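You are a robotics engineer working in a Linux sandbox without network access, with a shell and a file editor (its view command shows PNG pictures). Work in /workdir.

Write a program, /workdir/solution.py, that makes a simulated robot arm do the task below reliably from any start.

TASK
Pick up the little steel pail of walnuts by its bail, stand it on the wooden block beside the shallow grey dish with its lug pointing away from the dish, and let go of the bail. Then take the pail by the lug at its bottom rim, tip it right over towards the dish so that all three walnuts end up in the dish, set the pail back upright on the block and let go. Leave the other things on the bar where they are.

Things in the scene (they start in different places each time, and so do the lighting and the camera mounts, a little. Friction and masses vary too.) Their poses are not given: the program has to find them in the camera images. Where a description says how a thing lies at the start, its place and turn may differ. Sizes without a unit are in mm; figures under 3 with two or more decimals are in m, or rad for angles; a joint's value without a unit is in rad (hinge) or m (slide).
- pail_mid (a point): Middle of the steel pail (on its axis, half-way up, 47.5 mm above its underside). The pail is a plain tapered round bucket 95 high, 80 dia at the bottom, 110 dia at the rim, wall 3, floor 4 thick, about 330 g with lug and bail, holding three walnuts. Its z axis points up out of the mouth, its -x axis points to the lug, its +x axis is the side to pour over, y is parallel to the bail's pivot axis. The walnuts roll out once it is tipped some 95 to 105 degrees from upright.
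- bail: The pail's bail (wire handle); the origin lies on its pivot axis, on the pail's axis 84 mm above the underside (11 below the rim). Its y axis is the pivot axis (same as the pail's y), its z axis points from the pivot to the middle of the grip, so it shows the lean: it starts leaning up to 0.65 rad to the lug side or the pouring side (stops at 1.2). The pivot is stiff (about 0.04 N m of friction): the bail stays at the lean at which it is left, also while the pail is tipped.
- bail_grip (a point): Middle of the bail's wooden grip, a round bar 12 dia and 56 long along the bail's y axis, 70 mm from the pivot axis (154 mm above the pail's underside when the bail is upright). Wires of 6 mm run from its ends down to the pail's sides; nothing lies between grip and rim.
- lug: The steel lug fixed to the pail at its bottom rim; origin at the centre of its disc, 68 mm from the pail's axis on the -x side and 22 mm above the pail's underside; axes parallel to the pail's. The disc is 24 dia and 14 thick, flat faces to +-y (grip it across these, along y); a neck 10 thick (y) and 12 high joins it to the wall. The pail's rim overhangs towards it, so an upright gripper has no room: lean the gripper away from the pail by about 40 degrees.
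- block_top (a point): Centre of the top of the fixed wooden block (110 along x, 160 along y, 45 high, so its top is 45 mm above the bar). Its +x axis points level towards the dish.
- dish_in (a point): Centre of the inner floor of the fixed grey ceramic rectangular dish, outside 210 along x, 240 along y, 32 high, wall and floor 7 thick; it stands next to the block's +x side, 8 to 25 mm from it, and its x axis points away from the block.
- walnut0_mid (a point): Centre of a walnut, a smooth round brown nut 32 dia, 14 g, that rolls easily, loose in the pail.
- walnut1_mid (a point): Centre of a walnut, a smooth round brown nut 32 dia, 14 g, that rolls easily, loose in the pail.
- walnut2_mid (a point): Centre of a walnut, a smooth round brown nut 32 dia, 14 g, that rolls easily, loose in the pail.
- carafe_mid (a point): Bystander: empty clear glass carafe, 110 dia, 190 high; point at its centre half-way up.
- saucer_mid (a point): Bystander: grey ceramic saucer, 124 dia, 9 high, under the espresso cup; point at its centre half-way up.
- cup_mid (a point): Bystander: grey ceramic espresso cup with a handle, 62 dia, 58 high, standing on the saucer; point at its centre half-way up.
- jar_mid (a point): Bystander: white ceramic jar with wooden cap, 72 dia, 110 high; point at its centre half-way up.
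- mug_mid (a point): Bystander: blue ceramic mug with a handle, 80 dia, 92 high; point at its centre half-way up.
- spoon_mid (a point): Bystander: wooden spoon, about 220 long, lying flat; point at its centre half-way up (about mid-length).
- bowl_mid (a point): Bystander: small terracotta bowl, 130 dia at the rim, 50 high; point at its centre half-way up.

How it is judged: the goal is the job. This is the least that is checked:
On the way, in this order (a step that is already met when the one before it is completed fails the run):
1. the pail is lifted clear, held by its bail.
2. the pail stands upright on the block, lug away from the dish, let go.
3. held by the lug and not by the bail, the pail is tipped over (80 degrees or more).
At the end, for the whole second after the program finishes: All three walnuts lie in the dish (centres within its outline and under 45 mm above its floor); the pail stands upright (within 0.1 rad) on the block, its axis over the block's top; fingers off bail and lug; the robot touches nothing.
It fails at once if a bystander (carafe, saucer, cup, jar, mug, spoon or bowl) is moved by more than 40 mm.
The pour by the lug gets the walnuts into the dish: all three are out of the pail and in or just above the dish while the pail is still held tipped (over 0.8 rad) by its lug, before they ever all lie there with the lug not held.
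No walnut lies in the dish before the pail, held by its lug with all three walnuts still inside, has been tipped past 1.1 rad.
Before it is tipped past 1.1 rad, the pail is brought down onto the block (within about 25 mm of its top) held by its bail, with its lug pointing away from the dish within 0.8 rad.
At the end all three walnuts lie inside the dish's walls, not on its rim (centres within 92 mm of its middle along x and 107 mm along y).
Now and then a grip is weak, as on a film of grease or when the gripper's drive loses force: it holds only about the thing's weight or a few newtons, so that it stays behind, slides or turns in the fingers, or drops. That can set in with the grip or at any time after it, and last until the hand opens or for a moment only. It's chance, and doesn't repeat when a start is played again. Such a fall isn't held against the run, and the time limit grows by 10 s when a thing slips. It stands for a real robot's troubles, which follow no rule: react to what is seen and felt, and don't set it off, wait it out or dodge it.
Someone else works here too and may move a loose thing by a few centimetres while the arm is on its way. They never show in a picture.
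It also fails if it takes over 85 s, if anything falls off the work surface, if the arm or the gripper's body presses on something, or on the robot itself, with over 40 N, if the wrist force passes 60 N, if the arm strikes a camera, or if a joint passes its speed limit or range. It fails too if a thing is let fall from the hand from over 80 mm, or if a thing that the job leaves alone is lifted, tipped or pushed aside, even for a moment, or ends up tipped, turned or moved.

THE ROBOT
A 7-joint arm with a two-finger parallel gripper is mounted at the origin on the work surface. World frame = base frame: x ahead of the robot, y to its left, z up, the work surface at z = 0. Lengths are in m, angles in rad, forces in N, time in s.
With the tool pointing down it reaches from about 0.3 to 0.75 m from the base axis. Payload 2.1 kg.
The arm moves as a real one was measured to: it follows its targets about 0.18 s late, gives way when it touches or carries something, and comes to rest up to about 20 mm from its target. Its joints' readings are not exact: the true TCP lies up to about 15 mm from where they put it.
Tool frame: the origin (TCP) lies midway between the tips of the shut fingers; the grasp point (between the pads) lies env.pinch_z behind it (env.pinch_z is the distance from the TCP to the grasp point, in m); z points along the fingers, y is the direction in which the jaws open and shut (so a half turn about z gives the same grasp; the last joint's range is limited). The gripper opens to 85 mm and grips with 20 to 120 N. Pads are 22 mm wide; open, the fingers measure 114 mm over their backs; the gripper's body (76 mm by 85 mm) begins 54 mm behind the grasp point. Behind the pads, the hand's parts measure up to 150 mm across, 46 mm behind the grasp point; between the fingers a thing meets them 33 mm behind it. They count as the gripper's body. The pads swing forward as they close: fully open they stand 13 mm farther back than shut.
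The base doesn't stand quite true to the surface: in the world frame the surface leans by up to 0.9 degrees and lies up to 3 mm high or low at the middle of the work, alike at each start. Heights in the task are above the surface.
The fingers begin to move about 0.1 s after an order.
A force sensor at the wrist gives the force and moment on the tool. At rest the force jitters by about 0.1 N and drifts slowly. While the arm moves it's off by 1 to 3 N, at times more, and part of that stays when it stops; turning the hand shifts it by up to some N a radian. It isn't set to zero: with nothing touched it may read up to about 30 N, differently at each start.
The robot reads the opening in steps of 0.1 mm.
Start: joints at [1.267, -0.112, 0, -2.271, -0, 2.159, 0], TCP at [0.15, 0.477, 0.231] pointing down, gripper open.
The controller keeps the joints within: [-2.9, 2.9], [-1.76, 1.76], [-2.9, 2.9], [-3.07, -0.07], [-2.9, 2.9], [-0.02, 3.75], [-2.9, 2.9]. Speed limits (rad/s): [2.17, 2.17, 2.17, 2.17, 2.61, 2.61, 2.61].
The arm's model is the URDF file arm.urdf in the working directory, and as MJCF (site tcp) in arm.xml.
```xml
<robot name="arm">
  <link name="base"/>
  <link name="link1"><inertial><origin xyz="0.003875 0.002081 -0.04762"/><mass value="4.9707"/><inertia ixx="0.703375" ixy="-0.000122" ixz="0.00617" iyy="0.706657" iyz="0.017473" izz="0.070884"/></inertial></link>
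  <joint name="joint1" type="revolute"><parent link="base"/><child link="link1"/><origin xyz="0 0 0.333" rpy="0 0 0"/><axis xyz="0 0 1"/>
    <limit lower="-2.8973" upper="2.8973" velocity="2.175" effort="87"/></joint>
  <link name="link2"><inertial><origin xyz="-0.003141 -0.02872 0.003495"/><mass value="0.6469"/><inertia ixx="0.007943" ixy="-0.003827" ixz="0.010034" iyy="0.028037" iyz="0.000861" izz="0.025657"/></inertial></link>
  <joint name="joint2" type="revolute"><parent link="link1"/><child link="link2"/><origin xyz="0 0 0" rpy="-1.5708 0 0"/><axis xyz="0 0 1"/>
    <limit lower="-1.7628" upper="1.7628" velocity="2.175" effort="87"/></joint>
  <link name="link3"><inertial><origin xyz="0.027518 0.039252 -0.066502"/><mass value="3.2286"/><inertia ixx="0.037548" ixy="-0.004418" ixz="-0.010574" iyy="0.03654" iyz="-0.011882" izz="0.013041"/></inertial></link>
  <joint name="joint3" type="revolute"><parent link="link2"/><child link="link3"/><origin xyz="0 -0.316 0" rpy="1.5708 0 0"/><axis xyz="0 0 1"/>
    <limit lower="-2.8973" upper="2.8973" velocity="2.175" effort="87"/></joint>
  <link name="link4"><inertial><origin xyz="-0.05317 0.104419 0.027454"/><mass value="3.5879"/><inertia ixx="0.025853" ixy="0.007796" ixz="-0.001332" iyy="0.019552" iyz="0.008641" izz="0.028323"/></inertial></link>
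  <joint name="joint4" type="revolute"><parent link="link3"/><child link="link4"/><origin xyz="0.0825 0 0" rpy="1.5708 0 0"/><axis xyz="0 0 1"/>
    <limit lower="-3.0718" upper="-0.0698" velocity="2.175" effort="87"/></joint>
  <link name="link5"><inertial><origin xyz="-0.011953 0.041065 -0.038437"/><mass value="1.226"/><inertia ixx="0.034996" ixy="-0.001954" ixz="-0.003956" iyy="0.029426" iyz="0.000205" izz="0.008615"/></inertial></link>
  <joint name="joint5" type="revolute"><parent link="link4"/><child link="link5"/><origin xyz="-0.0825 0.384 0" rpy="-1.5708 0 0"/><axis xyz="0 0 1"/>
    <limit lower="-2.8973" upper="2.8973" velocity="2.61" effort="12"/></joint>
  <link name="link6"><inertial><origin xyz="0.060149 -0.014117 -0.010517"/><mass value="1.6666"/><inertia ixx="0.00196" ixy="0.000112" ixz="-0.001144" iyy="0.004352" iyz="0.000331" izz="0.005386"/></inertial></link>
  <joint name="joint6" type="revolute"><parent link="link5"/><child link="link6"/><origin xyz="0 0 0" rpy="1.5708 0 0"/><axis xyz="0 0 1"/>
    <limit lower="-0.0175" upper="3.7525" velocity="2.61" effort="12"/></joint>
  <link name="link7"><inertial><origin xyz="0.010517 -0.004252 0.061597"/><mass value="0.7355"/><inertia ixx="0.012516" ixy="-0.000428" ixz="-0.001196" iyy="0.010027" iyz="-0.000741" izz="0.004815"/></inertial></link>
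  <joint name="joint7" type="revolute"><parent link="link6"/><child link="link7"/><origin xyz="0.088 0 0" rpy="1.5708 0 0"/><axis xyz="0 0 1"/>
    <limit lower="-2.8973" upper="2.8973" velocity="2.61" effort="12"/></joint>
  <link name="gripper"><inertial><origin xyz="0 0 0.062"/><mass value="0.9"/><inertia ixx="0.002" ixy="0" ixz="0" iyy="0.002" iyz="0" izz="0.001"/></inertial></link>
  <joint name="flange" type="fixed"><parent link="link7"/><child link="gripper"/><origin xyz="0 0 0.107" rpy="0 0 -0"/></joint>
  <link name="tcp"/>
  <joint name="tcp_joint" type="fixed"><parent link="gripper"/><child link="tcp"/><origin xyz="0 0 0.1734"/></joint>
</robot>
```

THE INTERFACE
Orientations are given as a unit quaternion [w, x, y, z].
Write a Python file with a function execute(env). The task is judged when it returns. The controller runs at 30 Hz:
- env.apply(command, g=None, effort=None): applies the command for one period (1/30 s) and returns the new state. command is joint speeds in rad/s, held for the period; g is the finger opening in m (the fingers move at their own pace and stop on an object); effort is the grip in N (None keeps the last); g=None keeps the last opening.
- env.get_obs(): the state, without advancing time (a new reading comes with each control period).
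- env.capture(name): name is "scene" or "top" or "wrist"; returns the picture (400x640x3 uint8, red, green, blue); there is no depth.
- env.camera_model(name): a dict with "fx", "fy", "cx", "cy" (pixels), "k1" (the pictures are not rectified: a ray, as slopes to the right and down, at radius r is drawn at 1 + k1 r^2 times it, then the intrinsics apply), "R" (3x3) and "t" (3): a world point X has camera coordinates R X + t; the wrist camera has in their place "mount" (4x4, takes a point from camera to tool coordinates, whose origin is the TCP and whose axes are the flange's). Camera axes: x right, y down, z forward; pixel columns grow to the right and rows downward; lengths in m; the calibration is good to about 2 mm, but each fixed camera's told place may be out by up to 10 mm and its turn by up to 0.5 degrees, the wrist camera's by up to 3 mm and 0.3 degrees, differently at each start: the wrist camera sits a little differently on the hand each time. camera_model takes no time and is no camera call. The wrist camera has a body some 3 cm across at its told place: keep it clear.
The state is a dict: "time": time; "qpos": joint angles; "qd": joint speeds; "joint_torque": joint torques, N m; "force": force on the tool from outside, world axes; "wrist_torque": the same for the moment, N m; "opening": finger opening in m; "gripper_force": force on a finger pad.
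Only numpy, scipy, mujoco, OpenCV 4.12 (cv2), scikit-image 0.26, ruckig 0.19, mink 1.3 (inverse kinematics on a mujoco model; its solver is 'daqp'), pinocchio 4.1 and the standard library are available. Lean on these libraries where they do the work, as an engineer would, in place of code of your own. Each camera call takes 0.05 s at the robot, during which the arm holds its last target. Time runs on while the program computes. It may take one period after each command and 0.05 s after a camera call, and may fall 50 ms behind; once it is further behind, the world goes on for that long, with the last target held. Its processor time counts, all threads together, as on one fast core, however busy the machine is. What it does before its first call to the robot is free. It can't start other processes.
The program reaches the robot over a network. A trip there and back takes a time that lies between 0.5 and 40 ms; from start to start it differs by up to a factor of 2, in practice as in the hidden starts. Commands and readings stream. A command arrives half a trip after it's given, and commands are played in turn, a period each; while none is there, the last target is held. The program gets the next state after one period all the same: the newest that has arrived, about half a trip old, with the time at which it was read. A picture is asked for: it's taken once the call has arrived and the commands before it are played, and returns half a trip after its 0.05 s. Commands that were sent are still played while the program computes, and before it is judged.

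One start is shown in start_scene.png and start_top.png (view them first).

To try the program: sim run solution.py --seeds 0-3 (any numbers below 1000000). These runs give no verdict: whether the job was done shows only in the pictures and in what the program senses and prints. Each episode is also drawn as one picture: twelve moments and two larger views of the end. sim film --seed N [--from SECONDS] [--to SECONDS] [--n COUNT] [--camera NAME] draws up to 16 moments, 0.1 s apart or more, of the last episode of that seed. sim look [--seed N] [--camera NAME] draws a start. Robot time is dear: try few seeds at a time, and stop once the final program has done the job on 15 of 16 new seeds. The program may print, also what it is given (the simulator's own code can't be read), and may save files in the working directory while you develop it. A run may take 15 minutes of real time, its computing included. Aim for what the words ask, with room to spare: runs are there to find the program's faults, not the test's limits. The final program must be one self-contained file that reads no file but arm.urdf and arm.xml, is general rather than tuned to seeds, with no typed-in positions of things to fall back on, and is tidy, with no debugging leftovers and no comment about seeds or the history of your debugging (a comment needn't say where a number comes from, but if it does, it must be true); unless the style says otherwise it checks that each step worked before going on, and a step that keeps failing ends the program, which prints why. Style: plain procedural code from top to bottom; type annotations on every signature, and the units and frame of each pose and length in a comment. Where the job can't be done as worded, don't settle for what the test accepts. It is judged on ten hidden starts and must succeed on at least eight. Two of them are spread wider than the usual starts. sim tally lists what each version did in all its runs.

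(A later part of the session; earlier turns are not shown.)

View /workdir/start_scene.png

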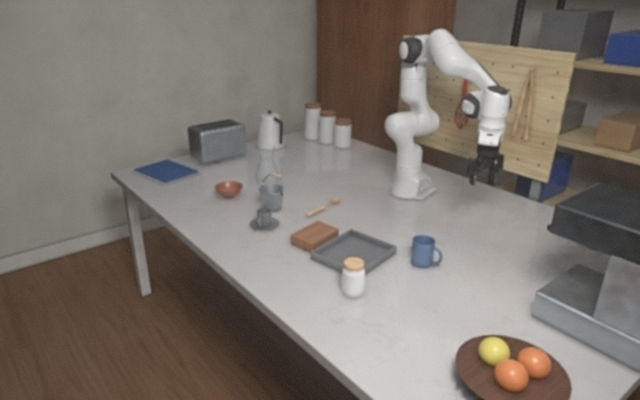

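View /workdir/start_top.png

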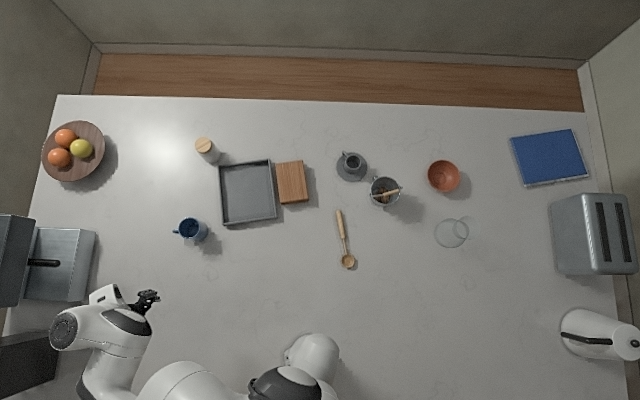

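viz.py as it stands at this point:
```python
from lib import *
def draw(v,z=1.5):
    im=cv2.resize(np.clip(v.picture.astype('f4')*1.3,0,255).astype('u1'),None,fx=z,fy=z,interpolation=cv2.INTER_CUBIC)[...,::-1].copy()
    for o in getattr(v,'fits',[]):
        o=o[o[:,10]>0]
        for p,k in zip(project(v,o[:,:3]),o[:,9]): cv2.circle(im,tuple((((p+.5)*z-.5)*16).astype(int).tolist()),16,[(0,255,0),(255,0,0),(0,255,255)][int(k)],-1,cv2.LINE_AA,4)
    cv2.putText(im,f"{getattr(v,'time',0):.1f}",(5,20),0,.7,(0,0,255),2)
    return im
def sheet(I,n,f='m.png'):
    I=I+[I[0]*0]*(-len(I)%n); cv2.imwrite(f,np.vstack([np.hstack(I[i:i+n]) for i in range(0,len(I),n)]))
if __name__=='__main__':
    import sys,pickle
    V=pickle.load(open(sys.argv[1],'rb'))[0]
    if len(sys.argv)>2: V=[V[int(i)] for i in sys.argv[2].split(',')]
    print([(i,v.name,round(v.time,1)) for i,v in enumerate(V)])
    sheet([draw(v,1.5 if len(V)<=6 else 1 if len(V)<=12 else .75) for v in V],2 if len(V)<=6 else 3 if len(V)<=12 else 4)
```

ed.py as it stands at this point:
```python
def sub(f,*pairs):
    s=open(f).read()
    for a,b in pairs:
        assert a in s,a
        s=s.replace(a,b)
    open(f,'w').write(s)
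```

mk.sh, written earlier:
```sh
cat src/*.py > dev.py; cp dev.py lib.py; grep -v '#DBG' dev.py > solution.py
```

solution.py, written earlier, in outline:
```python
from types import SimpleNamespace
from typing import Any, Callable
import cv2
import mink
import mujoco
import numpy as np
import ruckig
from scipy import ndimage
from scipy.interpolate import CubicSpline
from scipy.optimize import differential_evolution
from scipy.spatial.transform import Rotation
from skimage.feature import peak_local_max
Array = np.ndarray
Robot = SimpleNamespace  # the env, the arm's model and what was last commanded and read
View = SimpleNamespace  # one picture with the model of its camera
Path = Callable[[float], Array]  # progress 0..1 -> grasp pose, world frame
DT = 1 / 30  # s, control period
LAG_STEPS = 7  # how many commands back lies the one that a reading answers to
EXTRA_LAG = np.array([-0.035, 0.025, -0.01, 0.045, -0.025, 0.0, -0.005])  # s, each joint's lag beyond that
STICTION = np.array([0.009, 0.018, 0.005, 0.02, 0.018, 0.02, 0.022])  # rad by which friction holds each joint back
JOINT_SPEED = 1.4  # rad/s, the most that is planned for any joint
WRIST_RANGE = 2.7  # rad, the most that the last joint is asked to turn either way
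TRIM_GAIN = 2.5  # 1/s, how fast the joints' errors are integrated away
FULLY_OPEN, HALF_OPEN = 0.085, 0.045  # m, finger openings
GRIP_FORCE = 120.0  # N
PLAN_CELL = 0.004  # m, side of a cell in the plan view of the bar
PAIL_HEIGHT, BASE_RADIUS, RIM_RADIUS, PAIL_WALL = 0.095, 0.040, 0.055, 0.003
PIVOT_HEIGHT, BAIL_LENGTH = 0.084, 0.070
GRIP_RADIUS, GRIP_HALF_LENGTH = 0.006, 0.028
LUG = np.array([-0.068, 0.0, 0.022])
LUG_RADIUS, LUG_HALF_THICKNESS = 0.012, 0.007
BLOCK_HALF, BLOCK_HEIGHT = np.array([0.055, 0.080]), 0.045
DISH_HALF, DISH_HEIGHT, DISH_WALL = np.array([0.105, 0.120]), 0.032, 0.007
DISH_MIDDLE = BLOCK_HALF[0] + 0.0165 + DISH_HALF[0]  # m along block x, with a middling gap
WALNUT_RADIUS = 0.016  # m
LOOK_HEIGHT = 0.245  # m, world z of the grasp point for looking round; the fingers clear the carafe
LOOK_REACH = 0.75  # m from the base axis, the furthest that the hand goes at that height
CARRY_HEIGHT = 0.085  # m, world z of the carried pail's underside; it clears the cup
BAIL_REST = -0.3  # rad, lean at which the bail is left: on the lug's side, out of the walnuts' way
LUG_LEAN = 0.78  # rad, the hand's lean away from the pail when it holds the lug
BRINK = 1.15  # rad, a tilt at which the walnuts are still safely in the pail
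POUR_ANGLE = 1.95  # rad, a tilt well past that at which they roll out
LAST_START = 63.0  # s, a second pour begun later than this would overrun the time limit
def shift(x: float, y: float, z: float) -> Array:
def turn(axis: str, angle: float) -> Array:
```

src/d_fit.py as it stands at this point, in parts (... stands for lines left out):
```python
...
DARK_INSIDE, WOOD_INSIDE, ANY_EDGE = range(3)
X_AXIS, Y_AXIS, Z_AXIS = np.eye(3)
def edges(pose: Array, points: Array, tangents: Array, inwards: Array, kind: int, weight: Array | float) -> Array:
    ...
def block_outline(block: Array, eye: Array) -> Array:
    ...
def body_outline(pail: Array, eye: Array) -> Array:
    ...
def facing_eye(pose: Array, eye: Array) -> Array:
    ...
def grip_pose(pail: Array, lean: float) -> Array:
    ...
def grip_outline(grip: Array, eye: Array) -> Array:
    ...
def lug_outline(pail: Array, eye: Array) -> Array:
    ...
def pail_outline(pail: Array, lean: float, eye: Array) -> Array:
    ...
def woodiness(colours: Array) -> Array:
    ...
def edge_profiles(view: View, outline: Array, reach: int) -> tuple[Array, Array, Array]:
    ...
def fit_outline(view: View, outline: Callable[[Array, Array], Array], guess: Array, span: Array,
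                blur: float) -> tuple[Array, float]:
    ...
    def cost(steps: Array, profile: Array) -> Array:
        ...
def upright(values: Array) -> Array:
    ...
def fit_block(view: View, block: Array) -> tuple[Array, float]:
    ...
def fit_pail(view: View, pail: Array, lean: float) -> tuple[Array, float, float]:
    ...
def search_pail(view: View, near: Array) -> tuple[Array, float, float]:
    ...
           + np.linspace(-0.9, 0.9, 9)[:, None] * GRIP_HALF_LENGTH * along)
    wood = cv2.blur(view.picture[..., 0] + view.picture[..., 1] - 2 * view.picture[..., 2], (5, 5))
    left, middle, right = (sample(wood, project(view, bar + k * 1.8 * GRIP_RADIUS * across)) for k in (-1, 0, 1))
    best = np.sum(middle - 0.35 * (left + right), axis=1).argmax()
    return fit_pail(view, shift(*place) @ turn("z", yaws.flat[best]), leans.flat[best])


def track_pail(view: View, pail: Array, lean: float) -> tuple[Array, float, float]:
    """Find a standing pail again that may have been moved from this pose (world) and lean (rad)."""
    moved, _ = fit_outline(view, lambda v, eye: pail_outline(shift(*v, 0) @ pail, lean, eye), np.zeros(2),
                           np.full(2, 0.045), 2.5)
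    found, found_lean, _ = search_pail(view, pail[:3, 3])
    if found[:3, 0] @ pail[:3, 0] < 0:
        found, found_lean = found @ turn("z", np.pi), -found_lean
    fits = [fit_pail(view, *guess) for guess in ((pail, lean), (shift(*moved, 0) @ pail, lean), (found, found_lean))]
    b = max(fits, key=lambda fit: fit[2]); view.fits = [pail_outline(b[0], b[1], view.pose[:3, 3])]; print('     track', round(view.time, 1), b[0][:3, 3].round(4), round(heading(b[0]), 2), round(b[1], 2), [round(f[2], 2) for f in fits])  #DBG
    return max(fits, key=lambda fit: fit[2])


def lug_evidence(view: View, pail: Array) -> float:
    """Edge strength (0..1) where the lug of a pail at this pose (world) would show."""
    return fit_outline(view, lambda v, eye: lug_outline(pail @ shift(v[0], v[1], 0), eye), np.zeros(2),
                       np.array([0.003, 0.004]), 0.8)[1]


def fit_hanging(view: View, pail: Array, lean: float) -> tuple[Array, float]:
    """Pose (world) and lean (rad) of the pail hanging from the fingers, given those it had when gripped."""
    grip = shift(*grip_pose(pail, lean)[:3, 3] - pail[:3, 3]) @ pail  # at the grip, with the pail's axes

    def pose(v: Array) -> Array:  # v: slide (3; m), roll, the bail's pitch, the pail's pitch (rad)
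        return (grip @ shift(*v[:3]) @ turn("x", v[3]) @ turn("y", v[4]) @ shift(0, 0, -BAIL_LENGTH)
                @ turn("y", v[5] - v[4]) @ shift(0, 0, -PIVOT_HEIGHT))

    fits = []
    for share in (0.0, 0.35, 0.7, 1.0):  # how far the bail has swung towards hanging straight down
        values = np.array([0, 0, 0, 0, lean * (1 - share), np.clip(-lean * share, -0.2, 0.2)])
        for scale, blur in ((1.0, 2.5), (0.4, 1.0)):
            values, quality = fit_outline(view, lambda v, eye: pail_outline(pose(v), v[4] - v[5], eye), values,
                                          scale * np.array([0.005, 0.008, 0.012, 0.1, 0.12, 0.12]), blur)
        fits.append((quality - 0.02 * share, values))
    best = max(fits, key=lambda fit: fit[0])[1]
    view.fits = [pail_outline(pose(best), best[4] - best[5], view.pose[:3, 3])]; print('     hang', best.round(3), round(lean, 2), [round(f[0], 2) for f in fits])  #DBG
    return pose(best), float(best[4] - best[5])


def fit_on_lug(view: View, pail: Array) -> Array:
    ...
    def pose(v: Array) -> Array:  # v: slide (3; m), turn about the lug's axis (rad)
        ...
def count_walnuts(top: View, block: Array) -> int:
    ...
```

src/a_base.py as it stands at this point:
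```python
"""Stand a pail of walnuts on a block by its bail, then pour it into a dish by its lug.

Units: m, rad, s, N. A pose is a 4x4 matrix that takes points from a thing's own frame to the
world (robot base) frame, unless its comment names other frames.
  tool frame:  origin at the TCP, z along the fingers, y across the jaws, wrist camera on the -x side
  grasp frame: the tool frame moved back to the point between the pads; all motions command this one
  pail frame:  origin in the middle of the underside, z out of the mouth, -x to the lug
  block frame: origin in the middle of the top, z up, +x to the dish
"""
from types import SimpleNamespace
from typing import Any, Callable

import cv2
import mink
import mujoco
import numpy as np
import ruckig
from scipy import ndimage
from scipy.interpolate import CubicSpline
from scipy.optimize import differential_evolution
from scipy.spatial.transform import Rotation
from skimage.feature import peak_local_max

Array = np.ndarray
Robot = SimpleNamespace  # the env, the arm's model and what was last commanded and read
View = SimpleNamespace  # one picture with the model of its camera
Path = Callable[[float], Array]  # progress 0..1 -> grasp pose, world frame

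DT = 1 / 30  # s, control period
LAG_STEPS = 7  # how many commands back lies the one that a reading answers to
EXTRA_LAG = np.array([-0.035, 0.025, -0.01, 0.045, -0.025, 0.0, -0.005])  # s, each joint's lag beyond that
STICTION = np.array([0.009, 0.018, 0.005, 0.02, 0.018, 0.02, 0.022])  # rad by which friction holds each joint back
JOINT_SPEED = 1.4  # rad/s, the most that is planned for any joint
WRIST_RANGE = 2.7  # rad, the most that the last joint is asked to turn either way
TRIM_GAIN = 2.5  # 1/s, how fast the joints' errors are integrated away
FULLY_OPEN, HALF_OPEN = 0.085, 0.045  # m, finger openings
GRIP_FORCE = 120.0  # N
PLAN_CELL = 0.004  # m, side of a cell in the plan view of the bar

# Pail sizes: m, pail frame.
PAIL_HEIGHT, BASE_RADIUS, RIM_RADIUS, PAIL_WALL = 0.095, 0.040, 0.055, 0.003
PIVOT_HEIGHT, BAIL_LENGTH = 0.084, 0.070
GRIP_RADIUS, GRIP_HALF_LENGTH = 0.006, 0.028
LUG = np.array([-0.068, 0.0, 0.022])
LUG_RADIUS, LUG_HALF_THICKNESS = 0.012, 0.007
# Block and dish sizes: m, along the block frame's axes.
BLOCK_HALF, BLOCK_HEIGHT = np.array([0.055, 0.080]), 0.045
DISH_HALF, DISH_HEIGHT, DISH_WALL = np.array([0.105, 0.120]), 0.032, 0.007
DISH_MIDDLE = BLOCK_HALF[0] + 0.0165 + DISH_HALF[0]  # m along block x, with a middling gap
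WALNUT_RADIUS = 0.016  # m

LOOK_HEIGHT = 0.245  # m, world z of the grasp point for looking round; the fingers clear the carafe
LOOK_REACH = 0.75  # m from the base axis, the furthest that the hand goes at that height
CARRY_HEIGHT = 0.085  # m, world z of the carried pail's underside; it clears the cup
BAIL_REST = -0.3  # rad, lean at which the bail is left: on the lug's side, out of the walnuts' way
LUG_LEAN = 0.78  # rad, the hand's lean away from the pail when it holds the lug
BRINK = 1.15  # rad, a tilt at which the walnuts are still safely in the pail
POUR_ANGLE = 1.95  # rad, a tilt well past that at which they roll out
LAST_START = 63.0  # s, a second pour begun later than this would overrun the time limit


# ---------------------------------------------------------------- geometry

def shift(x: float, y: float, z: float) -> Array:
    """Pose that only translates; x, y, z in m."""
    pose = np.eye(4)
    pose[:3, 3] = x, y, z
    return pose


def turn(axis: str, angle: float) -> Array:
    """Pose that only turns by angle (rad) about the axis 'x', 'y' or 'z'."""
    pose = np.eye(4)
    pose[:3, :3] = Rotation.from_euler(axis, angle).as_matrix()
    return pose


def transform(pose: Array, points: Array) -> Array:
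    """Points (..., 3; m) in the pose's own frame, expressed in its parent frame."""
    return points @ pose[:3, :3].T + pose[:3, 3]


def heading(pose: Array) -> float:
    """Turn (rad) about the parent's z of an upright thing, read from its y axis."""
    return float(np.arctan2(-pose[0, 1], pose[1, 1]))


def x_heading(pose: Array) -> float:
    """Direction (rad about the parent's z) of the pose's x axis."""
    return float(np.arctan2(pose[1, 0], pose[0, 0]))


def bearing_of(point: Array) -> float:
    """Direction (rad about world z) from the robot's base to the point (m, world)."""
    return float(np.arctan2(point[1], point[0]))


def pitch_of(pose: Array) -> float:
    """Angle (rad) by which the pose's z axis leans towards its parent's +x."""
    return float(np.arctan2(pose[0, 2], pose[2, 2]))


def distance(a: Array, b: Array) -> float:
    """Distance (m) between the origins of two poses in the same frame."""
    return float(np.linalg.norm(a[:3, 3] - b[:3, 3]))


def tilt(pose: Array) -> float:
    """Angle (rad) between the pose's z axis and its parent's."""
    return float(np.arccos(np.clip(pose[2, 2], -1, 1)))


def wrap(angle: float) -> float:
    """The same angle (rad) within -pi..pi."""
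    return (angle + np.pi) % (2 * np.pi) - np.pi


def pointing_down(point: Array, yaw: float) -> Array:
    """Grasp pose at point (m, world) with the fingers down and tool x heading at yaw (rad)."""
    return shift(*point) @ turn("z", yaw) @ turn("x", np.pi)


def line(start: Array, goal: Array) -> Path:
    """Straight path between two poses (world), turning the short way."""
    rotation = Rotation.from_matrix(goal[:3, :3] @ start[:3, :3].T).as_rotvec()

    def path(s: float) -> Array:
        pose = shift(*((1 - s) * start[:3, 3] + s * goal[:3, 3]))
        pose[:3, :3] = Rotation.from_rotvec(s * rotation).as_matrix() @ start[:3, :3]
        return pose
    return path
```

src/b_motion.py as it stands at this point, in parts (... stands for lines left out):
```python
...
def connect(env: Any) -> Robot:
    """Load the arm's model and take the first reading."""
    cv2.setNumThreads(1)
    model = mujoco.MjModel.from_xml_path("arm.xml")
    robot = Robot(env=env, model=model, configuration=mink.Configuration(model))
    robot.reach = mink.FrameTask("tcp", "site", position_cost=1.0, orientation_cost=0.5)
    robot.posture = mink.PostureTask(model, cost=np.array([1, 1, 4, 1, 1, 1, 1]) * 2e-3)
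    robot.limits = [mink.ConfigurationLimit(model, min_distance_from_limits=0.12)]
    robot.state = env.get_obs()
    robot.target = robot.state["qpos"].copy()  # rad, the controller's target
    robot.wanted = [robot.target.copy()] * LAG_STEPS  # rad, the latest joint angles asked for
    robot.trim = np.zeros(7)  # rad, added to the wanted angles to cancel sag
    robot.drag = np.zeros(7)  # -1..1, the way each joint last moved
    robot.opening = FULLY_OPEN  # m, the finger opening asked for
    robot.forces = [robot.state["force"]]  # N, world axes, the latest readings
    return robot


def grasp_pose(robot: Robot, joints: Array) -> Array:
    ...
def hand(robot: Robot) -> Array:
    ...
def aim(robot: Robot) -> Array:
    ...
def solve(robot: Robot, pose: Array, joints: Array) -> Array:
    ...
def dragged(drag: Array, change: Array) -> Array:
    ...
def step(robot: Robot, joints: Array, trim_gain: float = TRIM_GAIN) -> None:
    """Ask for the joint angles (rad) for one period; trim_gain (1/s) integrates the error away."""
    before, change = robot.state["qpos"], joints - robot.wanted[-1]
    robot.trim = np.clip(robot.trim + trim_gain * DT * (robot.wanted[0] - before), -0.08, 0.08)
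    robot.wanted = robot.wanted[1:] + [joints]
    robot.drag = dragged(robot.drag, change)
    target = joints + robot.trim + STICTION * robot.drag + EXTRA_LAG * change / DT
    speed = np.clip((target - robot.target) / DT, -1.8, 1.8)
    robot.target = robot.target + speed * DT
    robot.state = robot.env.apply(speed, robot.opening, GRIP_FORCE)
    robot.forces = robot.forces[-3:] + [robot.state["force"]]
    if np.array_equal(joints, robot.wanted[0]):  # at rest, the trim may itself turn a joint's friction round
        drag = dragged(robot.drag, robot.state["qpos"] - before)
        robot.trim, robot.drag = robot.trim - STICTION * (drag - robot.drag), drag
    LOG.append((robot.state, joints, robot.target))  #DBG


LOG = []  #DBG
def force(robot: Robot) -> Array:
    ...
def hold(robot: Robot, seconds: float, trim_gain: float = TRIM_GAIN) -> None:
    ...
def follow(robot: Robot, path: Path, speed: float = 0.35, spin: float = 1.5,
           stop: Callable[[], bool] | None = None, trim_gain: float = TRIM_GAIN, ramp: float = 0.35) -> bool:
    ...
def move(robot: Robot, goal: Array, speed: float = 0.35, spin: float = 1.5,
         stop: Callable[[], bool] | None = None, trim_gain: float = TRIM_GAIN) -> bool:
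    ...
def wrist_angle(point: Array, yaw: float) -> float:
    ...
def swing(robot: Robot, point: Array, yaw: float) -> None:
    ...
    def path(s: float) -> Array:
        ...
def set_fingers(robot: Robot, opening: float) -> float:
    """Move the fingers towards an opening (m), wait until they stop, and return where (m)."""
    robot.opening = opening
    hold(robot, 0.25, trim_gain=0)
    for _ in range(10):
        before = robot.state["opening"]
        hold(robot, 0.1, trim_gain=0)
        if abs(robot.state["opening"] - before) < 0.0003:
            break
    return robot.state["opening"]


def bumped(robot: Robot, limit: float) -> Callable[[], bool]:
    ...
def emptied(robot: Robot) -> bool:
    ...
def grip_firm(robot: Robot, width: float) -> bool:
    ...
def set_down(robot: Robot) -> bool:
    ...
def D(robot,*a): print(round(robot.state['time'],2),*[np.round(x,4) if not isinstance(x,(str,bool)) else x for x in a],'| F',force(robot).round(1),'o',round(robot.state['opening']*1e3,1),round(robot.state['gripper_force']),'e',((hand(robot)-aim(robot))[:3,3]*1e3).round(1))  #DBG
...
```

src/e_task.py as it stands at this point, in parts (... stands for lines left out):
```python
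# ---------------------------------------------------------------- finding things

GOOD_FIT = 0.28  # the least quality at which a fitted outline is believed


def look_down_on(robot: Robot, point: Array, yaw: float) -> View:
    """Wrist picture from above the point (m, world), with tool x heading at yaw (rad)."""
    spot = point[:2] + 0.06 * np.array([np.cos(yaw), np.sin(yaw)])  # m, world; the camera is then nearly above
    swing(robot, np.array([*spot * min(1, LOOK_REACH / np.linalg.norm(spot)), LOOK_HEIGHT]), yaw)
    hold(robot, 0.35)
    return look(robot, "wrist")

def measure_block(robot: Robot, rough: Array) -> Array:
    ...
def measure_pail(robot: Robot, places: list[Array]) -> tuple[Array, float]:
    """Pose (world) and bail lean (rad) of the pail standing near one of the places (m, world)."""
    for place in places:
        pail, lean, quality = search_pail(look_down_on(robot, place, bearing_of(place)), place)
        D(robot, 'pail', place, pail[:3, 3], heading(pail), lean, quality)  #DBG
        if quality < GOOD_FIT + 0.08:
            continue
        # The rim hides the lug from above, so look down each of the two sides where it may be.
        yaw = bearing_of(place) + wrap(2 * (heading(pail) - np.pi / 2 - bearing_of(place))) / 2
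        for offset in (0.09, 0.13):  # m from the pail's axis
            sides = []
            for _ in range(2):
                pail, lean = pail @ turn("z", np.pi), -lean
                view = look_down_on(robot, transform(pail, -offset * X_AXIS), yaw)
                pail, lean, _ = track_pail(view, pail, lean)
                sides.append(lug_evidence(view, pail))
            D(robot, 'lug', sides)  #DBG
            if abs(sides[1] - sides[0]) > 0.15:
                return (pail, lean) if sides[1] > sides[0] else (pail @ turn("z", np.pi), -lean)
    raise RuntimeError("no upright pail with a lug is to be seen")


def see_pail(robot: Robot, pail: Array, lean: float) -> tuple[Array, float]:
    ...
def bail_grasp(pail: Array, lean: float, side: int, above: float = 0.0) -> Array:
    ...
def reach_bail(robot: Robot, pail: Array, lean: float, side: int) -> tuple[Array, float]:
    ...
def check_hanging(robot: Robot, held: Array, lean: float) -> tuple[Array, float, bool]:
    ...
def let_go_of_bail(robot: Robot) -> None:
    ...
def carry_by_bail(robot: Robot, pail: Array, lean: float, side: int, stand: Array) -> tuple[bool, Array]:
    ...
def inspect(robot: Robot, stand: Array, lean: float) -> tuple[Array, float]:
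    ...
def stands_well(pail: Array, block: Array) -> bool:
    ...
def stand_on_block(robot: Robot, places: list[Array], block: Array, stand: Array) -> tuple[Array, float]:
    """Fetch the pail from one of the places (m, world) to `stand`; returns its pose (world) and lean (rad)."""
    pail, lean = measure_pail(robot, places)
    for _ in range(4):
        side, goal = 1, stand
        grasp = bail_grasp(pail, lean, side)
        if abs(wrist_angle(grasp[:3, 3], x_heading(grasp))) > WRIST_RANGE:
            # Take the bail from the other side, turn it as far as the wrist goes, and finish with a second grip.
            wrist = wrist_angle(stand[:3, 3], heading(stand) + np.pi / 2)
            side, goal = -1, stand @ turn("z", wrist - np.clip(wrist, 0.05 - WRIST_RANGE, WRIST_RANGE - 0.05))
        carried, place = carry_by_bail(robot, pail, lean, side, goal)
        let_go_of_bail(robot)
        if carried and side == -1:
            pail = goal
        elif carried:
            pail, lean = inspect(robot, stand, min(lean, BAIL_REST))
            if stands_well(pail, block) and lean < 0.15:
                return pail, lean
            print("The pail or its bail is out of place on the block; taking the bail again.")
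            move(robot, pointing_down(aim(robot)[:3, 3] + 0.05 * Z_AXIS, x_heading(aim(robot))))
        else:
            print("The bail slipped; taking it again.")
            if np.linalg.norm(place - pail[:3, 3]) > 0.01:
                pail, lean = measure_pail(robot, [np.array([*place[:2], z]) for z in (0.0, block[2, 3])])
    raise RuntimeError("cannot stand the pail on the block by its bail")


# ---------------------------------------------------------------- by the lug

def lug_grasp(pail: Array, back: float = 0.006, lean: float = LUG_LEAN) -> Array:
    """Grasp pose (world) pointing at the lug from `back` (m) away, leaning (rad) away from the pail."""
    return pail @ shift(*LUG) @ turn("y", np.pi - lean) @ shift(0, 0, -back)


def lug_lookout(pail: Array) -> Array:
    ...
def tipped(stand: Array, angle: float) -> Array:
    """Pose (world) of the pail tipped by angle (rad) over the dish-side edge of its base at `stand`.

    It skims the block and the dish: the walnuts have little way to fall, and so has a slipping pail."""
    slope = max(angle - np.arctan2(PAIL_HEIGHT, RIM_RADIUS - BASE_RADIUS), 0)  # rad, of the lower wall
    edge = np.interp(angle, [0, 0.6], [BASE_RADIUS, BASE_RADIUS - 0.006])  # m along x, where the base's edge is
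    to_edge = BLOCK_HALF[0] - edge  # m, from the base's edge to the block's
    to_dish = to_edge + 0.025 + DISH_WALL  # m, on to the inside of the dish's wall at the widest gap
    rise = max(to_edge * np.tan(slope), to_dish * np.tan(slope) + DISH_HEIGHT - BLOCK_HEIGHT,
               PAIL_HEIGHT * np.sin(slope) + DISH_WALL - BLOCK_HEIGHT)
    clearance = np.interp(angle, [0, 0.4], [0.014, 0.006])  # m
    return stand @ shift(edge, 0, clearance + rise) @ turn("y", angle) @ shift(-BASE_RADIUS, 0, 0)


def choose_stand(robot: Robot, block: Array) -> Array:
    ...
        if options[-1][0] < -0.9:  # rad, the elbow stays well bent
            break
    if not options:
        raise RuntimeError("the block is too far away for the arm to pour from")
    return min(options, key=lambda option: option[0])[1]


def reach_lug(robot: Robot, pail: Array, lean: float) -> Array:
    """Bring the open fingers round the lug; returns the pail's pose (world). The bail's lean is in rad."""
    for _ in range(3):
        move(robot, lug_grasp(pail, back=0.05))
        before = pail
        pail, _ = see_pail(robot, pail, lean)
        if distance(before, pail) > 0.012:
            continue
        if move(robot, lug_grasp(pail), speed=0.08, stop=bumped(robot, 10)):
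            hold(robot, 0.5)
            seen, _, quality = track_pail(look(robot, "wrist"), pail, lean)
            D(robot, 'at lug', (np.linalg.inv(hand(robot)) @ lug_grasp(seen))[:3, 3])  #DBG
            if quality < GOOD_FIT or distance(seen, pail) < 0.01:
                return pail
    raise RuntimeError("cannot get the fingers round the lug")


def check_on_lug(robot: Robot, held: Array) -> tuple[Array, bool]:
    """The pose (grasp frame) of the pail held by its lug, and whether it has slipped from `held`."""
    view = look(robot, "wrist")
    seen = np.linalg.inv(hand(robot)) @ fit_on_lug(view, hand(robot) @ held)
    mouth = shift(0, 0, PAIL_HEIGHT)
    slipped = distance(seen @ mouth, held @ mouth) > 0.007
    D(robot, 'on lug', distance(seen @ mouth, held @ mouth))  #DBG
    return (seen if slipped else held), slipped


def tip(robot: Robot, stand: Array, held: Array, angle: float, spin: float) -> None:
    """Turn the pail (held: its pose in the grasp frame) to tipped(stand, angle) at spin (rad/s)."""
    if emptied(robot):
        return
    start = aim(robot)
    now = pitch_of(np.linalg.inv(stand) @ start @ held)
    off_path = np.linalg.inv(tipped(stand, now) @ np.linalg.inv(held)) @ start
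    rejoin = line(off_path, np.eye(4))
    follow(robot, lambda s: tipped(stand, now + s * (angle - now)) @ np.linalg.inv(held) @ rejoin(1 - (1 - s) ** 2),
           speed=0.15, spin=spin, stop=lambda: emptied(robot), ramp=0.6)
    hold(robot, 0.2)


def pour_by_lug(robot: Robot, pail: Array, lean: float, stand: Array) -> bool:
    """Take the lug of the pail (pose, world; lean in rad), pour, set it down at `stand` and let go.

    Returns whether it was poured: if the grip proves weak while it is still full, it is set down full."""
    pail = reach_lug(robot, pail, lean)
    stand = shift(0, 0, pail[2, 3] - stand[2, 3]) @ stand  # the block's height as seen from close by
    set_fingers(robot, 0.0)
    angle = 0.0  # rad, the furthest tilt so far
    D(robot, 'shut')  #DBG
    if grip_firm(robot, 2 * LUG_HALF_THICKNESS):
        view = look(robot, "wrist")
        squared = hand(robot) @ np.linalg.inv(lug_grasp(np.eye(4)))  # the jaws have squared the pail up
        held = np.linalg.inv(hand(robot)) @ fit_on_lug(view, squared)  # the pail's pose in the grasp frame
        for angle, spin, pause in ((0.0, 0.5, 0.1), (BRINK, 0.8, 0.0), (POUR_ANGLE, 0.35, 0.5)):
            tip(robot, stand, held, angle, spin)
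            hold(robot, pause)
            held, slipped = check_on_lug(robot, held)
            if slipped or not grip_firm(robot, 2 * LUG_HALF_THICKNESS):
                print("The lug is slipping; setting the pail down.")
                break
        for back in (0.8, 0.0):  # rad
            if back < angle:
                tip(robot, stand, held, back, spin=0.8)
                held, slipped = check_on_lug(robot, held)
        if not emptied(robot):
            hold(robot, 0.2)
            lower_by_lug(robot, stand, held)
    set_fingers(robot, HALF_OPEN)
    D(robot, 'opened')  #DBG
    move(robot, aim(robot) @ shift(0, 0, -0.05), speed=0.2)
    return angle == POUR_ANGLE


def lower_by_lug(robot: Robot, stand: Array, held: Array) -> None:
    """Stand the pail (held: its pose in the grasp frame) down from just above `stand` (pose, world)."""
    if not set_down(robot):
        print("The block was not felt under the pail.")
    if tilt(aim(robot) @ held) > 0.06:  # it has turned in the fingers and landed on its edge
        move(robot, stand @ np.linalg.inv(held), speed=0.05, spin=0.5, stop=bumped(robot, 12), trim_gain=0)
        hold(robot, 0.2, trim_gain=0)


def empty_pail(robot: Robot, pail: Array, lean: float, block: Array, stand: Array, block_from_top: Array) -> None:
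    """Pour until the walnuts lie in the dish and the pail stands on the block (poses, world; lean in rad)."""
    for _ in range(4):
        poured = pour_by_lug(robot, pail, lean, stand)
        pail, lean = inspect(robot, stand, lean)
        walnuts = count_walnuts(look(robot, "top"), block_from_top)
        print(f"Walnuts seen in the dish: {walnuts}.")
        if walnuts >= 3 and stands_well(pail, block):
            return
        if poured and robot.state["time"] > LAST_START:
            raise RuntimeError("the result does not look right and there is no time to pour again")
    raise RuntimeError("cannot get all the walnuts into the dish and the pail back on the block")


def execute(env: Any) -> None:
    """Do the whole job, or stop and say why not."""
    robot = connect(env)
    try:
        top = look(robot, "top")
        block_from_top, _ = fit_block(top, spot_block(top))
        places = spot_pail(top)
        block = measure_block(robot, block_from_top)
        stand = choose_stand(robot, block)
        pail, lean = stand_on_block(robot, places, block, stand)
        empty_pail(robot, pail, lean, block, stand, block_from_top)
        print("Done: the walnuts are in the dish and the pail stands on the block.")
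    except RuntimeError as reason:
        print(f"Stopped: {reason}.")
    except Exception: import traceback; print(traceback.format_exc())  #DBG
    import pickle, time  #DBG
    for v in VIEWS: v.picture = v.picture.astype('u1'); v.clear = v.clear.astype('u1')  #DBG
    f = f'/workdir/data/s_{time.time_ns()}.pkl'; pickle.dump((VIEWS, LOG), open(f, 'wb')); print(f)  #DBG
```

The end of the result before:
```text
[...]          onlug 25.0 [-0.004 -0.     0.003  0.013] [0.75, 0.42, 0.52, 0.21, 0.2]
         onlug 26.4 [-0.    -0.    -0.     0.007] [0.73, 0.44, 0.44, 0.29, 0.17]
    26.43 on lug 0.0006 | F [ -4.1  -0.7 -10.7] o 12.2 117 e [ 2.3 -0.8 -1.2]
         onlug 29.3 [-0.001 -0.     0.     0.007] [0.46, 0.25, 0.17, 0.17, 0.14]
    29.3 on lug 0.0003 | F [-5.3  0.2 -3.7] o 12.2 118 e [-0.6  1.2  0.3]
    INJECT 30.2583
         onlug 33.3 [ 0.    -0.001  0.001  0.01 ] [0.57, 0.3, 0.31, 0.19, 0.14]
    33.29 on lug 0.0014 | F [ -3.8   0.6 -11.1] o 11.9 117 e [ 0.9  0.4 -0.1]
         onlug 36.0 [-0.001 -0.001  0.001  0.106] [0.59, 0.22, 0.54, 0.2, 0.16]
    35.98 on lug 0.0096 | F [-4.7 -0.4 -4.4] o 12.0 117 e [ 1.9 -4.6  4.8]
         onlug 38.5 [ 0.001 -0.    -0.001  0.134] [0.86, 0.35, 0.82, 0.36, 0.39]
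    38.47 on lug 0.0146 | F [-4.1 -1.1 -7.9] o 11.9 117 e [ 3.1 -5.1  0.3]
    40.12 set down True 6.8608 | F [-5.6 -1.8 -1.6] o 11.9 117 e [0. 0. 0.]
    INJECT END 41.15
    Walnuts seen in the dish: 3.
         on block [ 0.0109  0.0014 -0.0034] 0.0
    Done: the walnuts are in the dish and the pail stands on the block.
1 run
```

```bash
cd /workdir; python - <<'E'
from viz import *
import pickle
def at(f,ts):
    V=[v for v in pickle.load(open(f,'rb'))[0] if v.name=='wrist']; return [draw(min(V,key=lambda v:abs(v.time-t)),1) for t in ts]
sheet(at('data/A_7.pkl',[19.8,21.9,36.7,38.3,40.1])+at('data/B_9.pkl',[17])+at('data/C_8.pkl',[30.1,32.1,34.7]),3)
E
```

View /workdir/m.png

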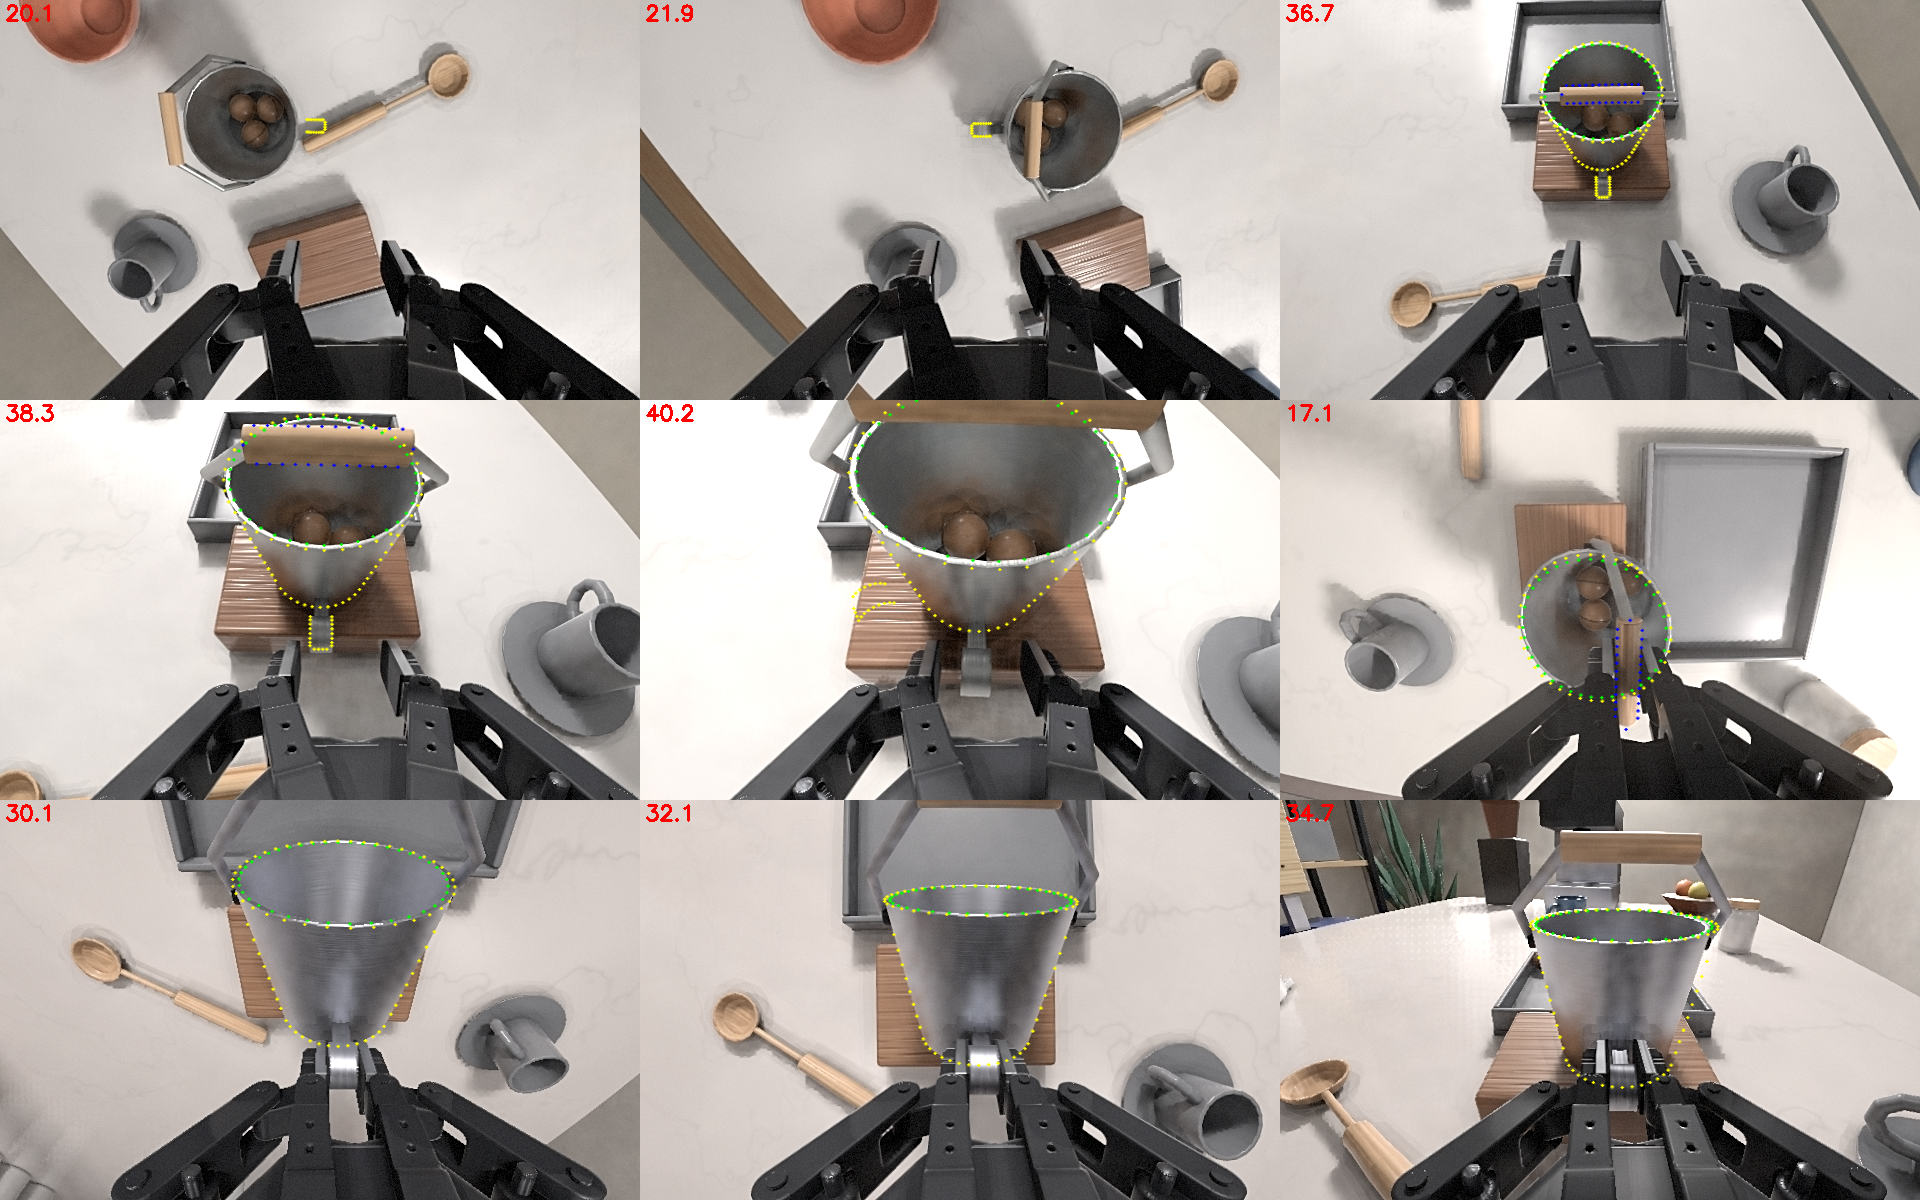

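```bash
cd /workdir; python - <<'E'
from ed import sub
s=open('src/d_fit.py').read()
a=s.index('def track_pail'); b=s.index('def fit_hanging')
s=s[:a]+'''def track_pail(view: View, pail: Array, lean: float, close_up: bool = False) -> tuple[Array, float, float]:
    """Find a standing pail again that may have left this pose (world) and lean (rad); returns as fit_pail does.

    A close-up shows too little of the bail to search afresh for the pail's turn."""
    moved, _ = fit_outline(view, lambda v, eye: pail_outline(shift(*v, 0) @ pail, lean, eye), np.zeros(2),
                           np.full(2, 0.045), 2.5)
    guesses = [(pail, lean), (shift(*moved, 0) @ pail, lean)]
    if not close_up:
        found, found_lean, _ = search_pail(view, pail[:3, 3])
        same_way = found[:3, 0] @ pail[:3, 0] > 0
        guesses.append((found, found_lean) if same_way else (found @ turn("z", np.pi), -found_lean))
    fits = [fit_pail(view, *guess) for guess in guesses]
    b = max(fits, key=lambda fit: fit[2]); view.best = b; view.fits = [pail_outline(b[0], b[1], view.pose[:3, 3])]; print('     track', round(view.time, 1), b[0][:3, 3].round(4), round(heading(b[0]), 2), round(b[1], 2), [round(f[2], 2) for f in fits])  #DBG
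    return max(fits, key=lambda fit: fit[2])


def lug_evidence(view: View, pail: Array) -> float:
    """How clearly (0..1) both faces and the tip of a lug show where a pail at this pose (world) has it."""
    def outline(v: Array, eye: Array) -> Array:  # v: slack along the pail's x and y (m)
        return lug_outline(pail @ shift(v[0], v[1], 0), eye)

    slack, _ = fit_outline(view, outline, np.zeros(2), np.array([0.003, 0.004]), 0.8)
    rows = outline(slack, view.pose[:3, 3])
    strength = np.nan_to_num(edge_profiles(view, rows, 2)[2][:, 1:4]).max(axis=1)
    across = transform(np.linalg.inv(pail), rows[:, :3])[:, 1] - slack[1]  # m
    part = np.fix(across / (0.9 * LUG_HALF_THICKNESS))
    shown = [strength[(part == k) & (rows[:, 10] > 0)] for k in (-1, 0, 1)]
    return float(np.cbrt(np.prod([np.median(edge) if len(edge) else 0.0 for edge in shown])))


'''+s[b:]
open('src/d_fit.py','w').write(s)
sub('src/a_base.py',("GRIP_FORCE = 120.0  # N","GRIP_FORCE, LIGHT_GRIP = 120.0, 20.0  # N"),
("BRINK =","MOST_LEAN = 0.95  # rad, any further and the hand would come down among the bystanders\nBRINK ="))
sub('src/b_motion.py',("robot.opening, GRIP_FORCE)","robot.opening, robot.effort)"),
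("    robot.forces = [robot","    robot.effort = GRIP_FORCE  # N, the grip asked for\n    robot.forces = [robot"),
("    robot.opening = opening\n","    robot.opening, robot.effort = opening, GRIP_FORCE\n"))
s=open('src/e_task.py').read()
a=s.index('def reach_lug'); b=s.index('def check_on_lug')
s=s[:a]+'''def reach_lug(robot: Robot, pail: Array, lean: float) -> Array:
    """Bring the open fingers round the lug; returns the pail's pose (world). The bail's lean is in rad."""
    for _ in range(3):
        for back, speed in ((0.05, 0.3), (LUG_BACK, 0.08)):  # m, m/s
            arrived = move(robot, lug_grasp(pail, back), speed, stop=bumped(robot, 12))
            hold(robot, 0.45)
            seen, _, quality = track_pail(look(robot, "wrist"), pail, lean, close_up=True)
            D(robot, 'at lug', (np.linalg.inv(hand(robot)) @ lug_grasp(seen))[:3, 3])  #DBG
            if not arrived or quality < GOOD_FIT or distance(lug_grasp(seen), lug_grasp(pail)) > 0.013:
                break
            pail = seen
        else:
            return pail
        move(robot, lug_lookout(pail))
        pail, lean = see_pail(robot, pail, lean)
    raise RuntimeError("cannot get the fingers round the lug")


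'''+s[b:]
a=s.index('def pour_by_lug'); b=s.index('def empty_pail')
s=s[:a]+'''def lower_by_lug(robot: Robot, stand: Array, held: Array) -> None:
    """Stand the pail (held: its pose in the grasp frame) down from just above `stand` (pose, world)."""
    hold(robot, 0.2)
    if not set_down(robot):
        print("The block was not felt under the pail.")
    pail = aim(robot) @ held
    if pitch_of(np.linalg.inv(stand) @ pail) > 0.08:  # it is on its edge: let it turn flat in a light grip
        robot.effort = LIGHT_GRIP
        way = (stand[:3, :3] - pail[:3, :3]) @ (LUG - BASE_RADIUS * X_AXIS)  # m, world
        move(robot, shift(*way) @ aim(robot), speed=0.05, stop=bumped(robot, 20), trim_gain=1.0)
        hold(robot, 0.3, trim_gain=0)
        D(robot, 'flattened', way)  #DBG


def pour_by_lug(robot: Robot, pail: Array, lean: float, stand: Array) -> bool:
    """Take the lug of the pail (pose, world; lean in rad), pour, set it down at `stand` and let go.

    Returns whether it was tipped: it is not if the grip proves weak when the pail is first lifted."""
    pail = reach_lug(robot, pail, lean)
    stand = shift(0, 0, pail[2, 3] - stand[2, 3]) @ stand  # the block's height as seen from close by
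    set_fingers(robot, 0.0)
    D(robot, 'shut')  #DBG
    sound = grip_firm(robot, 2 * LUG_HALF_THICKNESS)
    if sound:
        view = look(robot, "wrist")
        squared = hand(robot) @ np.linalg.inv(lug_grasp(np.eye(4)))  # the jaws have squared the pail up
        held = np.linalg.inv(hand(robot)) @ fit_on_lug(view, squared)  # the pail's pose in the grasp frame
        tip(robot, stand, held, 0.0, spin=0.5)
        held, slipped = check_on_lug(robot, held)
        sound = not slipped and grip_firm(robot, 2 * LUG_HALF_THICKNESS)
        if sound:
            for angle, spin in ((BRINK, 0.8), (POUR_ANGLE, 0.35), (0.8, 0.8), (0.0, 0.8)):  # rad, rad/s
                # A pail that turns in the fingers is kept on the block, which then steers it.
                tip(robot, shift(0, 0, -SKIM if slipped else 0) @ stand, held, angle, spin)
                hold(robot, 0.5 if angle == POUR_ANGLE else 0.0)
                held, slipped = check_on_lug(robot, held)
                if slipped:
                    print("The pail has shifted in the fingers.")
        if emptied(robot):
            print("The lug has slipped out of the fingers.")
        else:
            lower_by_lug(robot, stand, held)
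    if not sound:
        print("The grip on the lug is weak; taking it again.")
    set_fingers(robot, HALF_OPEN)
    D(robot, 'opened')  #DBG
    move(robot, aim(robot) @ shift(0, 0, -0.05), speed=0.2)
    return sound


'''+s[b:]
open('src/e_task.py','w').write(s)
sub('src/e_task.py',("back: float = 0.006","back: float = LUG_BACK"),("[0.014, 0.006]","[0.014, SKIM]"),
("""at spin (rad/s).\"\"\"
    if emptied(robot):
        return
""","""at spin (rad/s).\"\"\"
    if emptied(robot):
        return
    angle = max(angle, np.arctan2(held[2, 0], -held[2, 2]) - MOST_LEAN)
"""),
("GOOD_FIT = 0.28  # the least quality at which a fitted outline is believed\n\n\n",""),
("GOOD_FIT + 0.08","GOOD_FIT + 0.1"),
("""            if stands_well(pail, block) and lean < 0.15:
""","""            print('     lug on block', lug_evidence(VIEWS[-1], pail))  #DBG
            if lug_evidence(look(robot, "wrist"), pail) < 0.2:
                pail, lean = pail @ turn("z", np.pi), -lean
            if stands_well(pail, block) and lean < 0.15:
"""))
sub('src/a_base.py',("BRINK =","LUG_BACK = 0.006  # m along tool z from the grasp point to the lug, so the tips clear the pail\nSKIM = 0.006  # m, gap under the pail as it is tipped\nBRINK ="),
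("PLAN_CELL =","GOOD_FIT = 0.26  # the least quality at which a fitted outline is believed\nPLAN_CELL ="))
E
sh mk.sh; cat > t6.py <<'E'
from solution import *
import pickle,glob
for f in sorted(glob.glob('data/r_[2-9].pkl'))+['data/A_7.pkl']:
    V=pickle.load(open(f,'rb'))[0]
    for v in V: v.picture=v.picture.astype('f4'); v.clear=v.clear.astype('f4')
    pl=spot_pail(V[0]); p=pl[0]; idx=(3,4)
    if 'A' in f: p=np.array([.576,-.213,0]); idx=[i for i,v in enumerate(V) if 19<v.time<22.5]
    out=[]
    for i in idx:
        P,l,q=search_pail(V[i],p); out.append(max(lug_evidence(V[i],P),lug_evidence(V[i],P@turn('z',np.pi))))
    B=spot_block(V[0]); P,l,q=track_pail(V[-2],B,-.3)
    print(f,np.round(out,2),'block',np.round([lug_evidence(V[-2],P@turn('z',a)) for a in (0,-.4,.4)],2),'other',[round(search_pail(V[1],x)[2],2) for x in pl[1:]])
E
python t6.py
```

```text
data/r_2.pkl [0.09 0.64] block [0.91 0.43 0.32] other [0.21, 0.11]
data/r_3.pkl [0.04 0.87] block [0.93 0.34 0.33] other [0.15, 0.23]
data/r_4.pkl [0.75 0.05] block [0.81 0.35 0.15] other [0.15, 0.09]
data/r_5.pkl [0.85 0.04] block [0.94 0.25 0.45] other [0.09, 0.3]
data/r_6.pkl [0.74 0.04] block [0.89 0.25 0.29] other [0.22, 0.21]
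data/r_7.pkl [0.12 0.56] block [0.62 0.33 0.3 ] other [0.14, 0.2]
data/r_8.pkl [0.03 0.66] block [0.66 0.39 0.23] other [0.23, 0.11]
data/r_9.pkl [0.02 0.59] block [0.7  0.17 0.2 ] other [0.28, 0.19]
data/A_7.pkl [0.47 0.79] block [0.63 0.45 0.34] other [0.14, 0.2]
```

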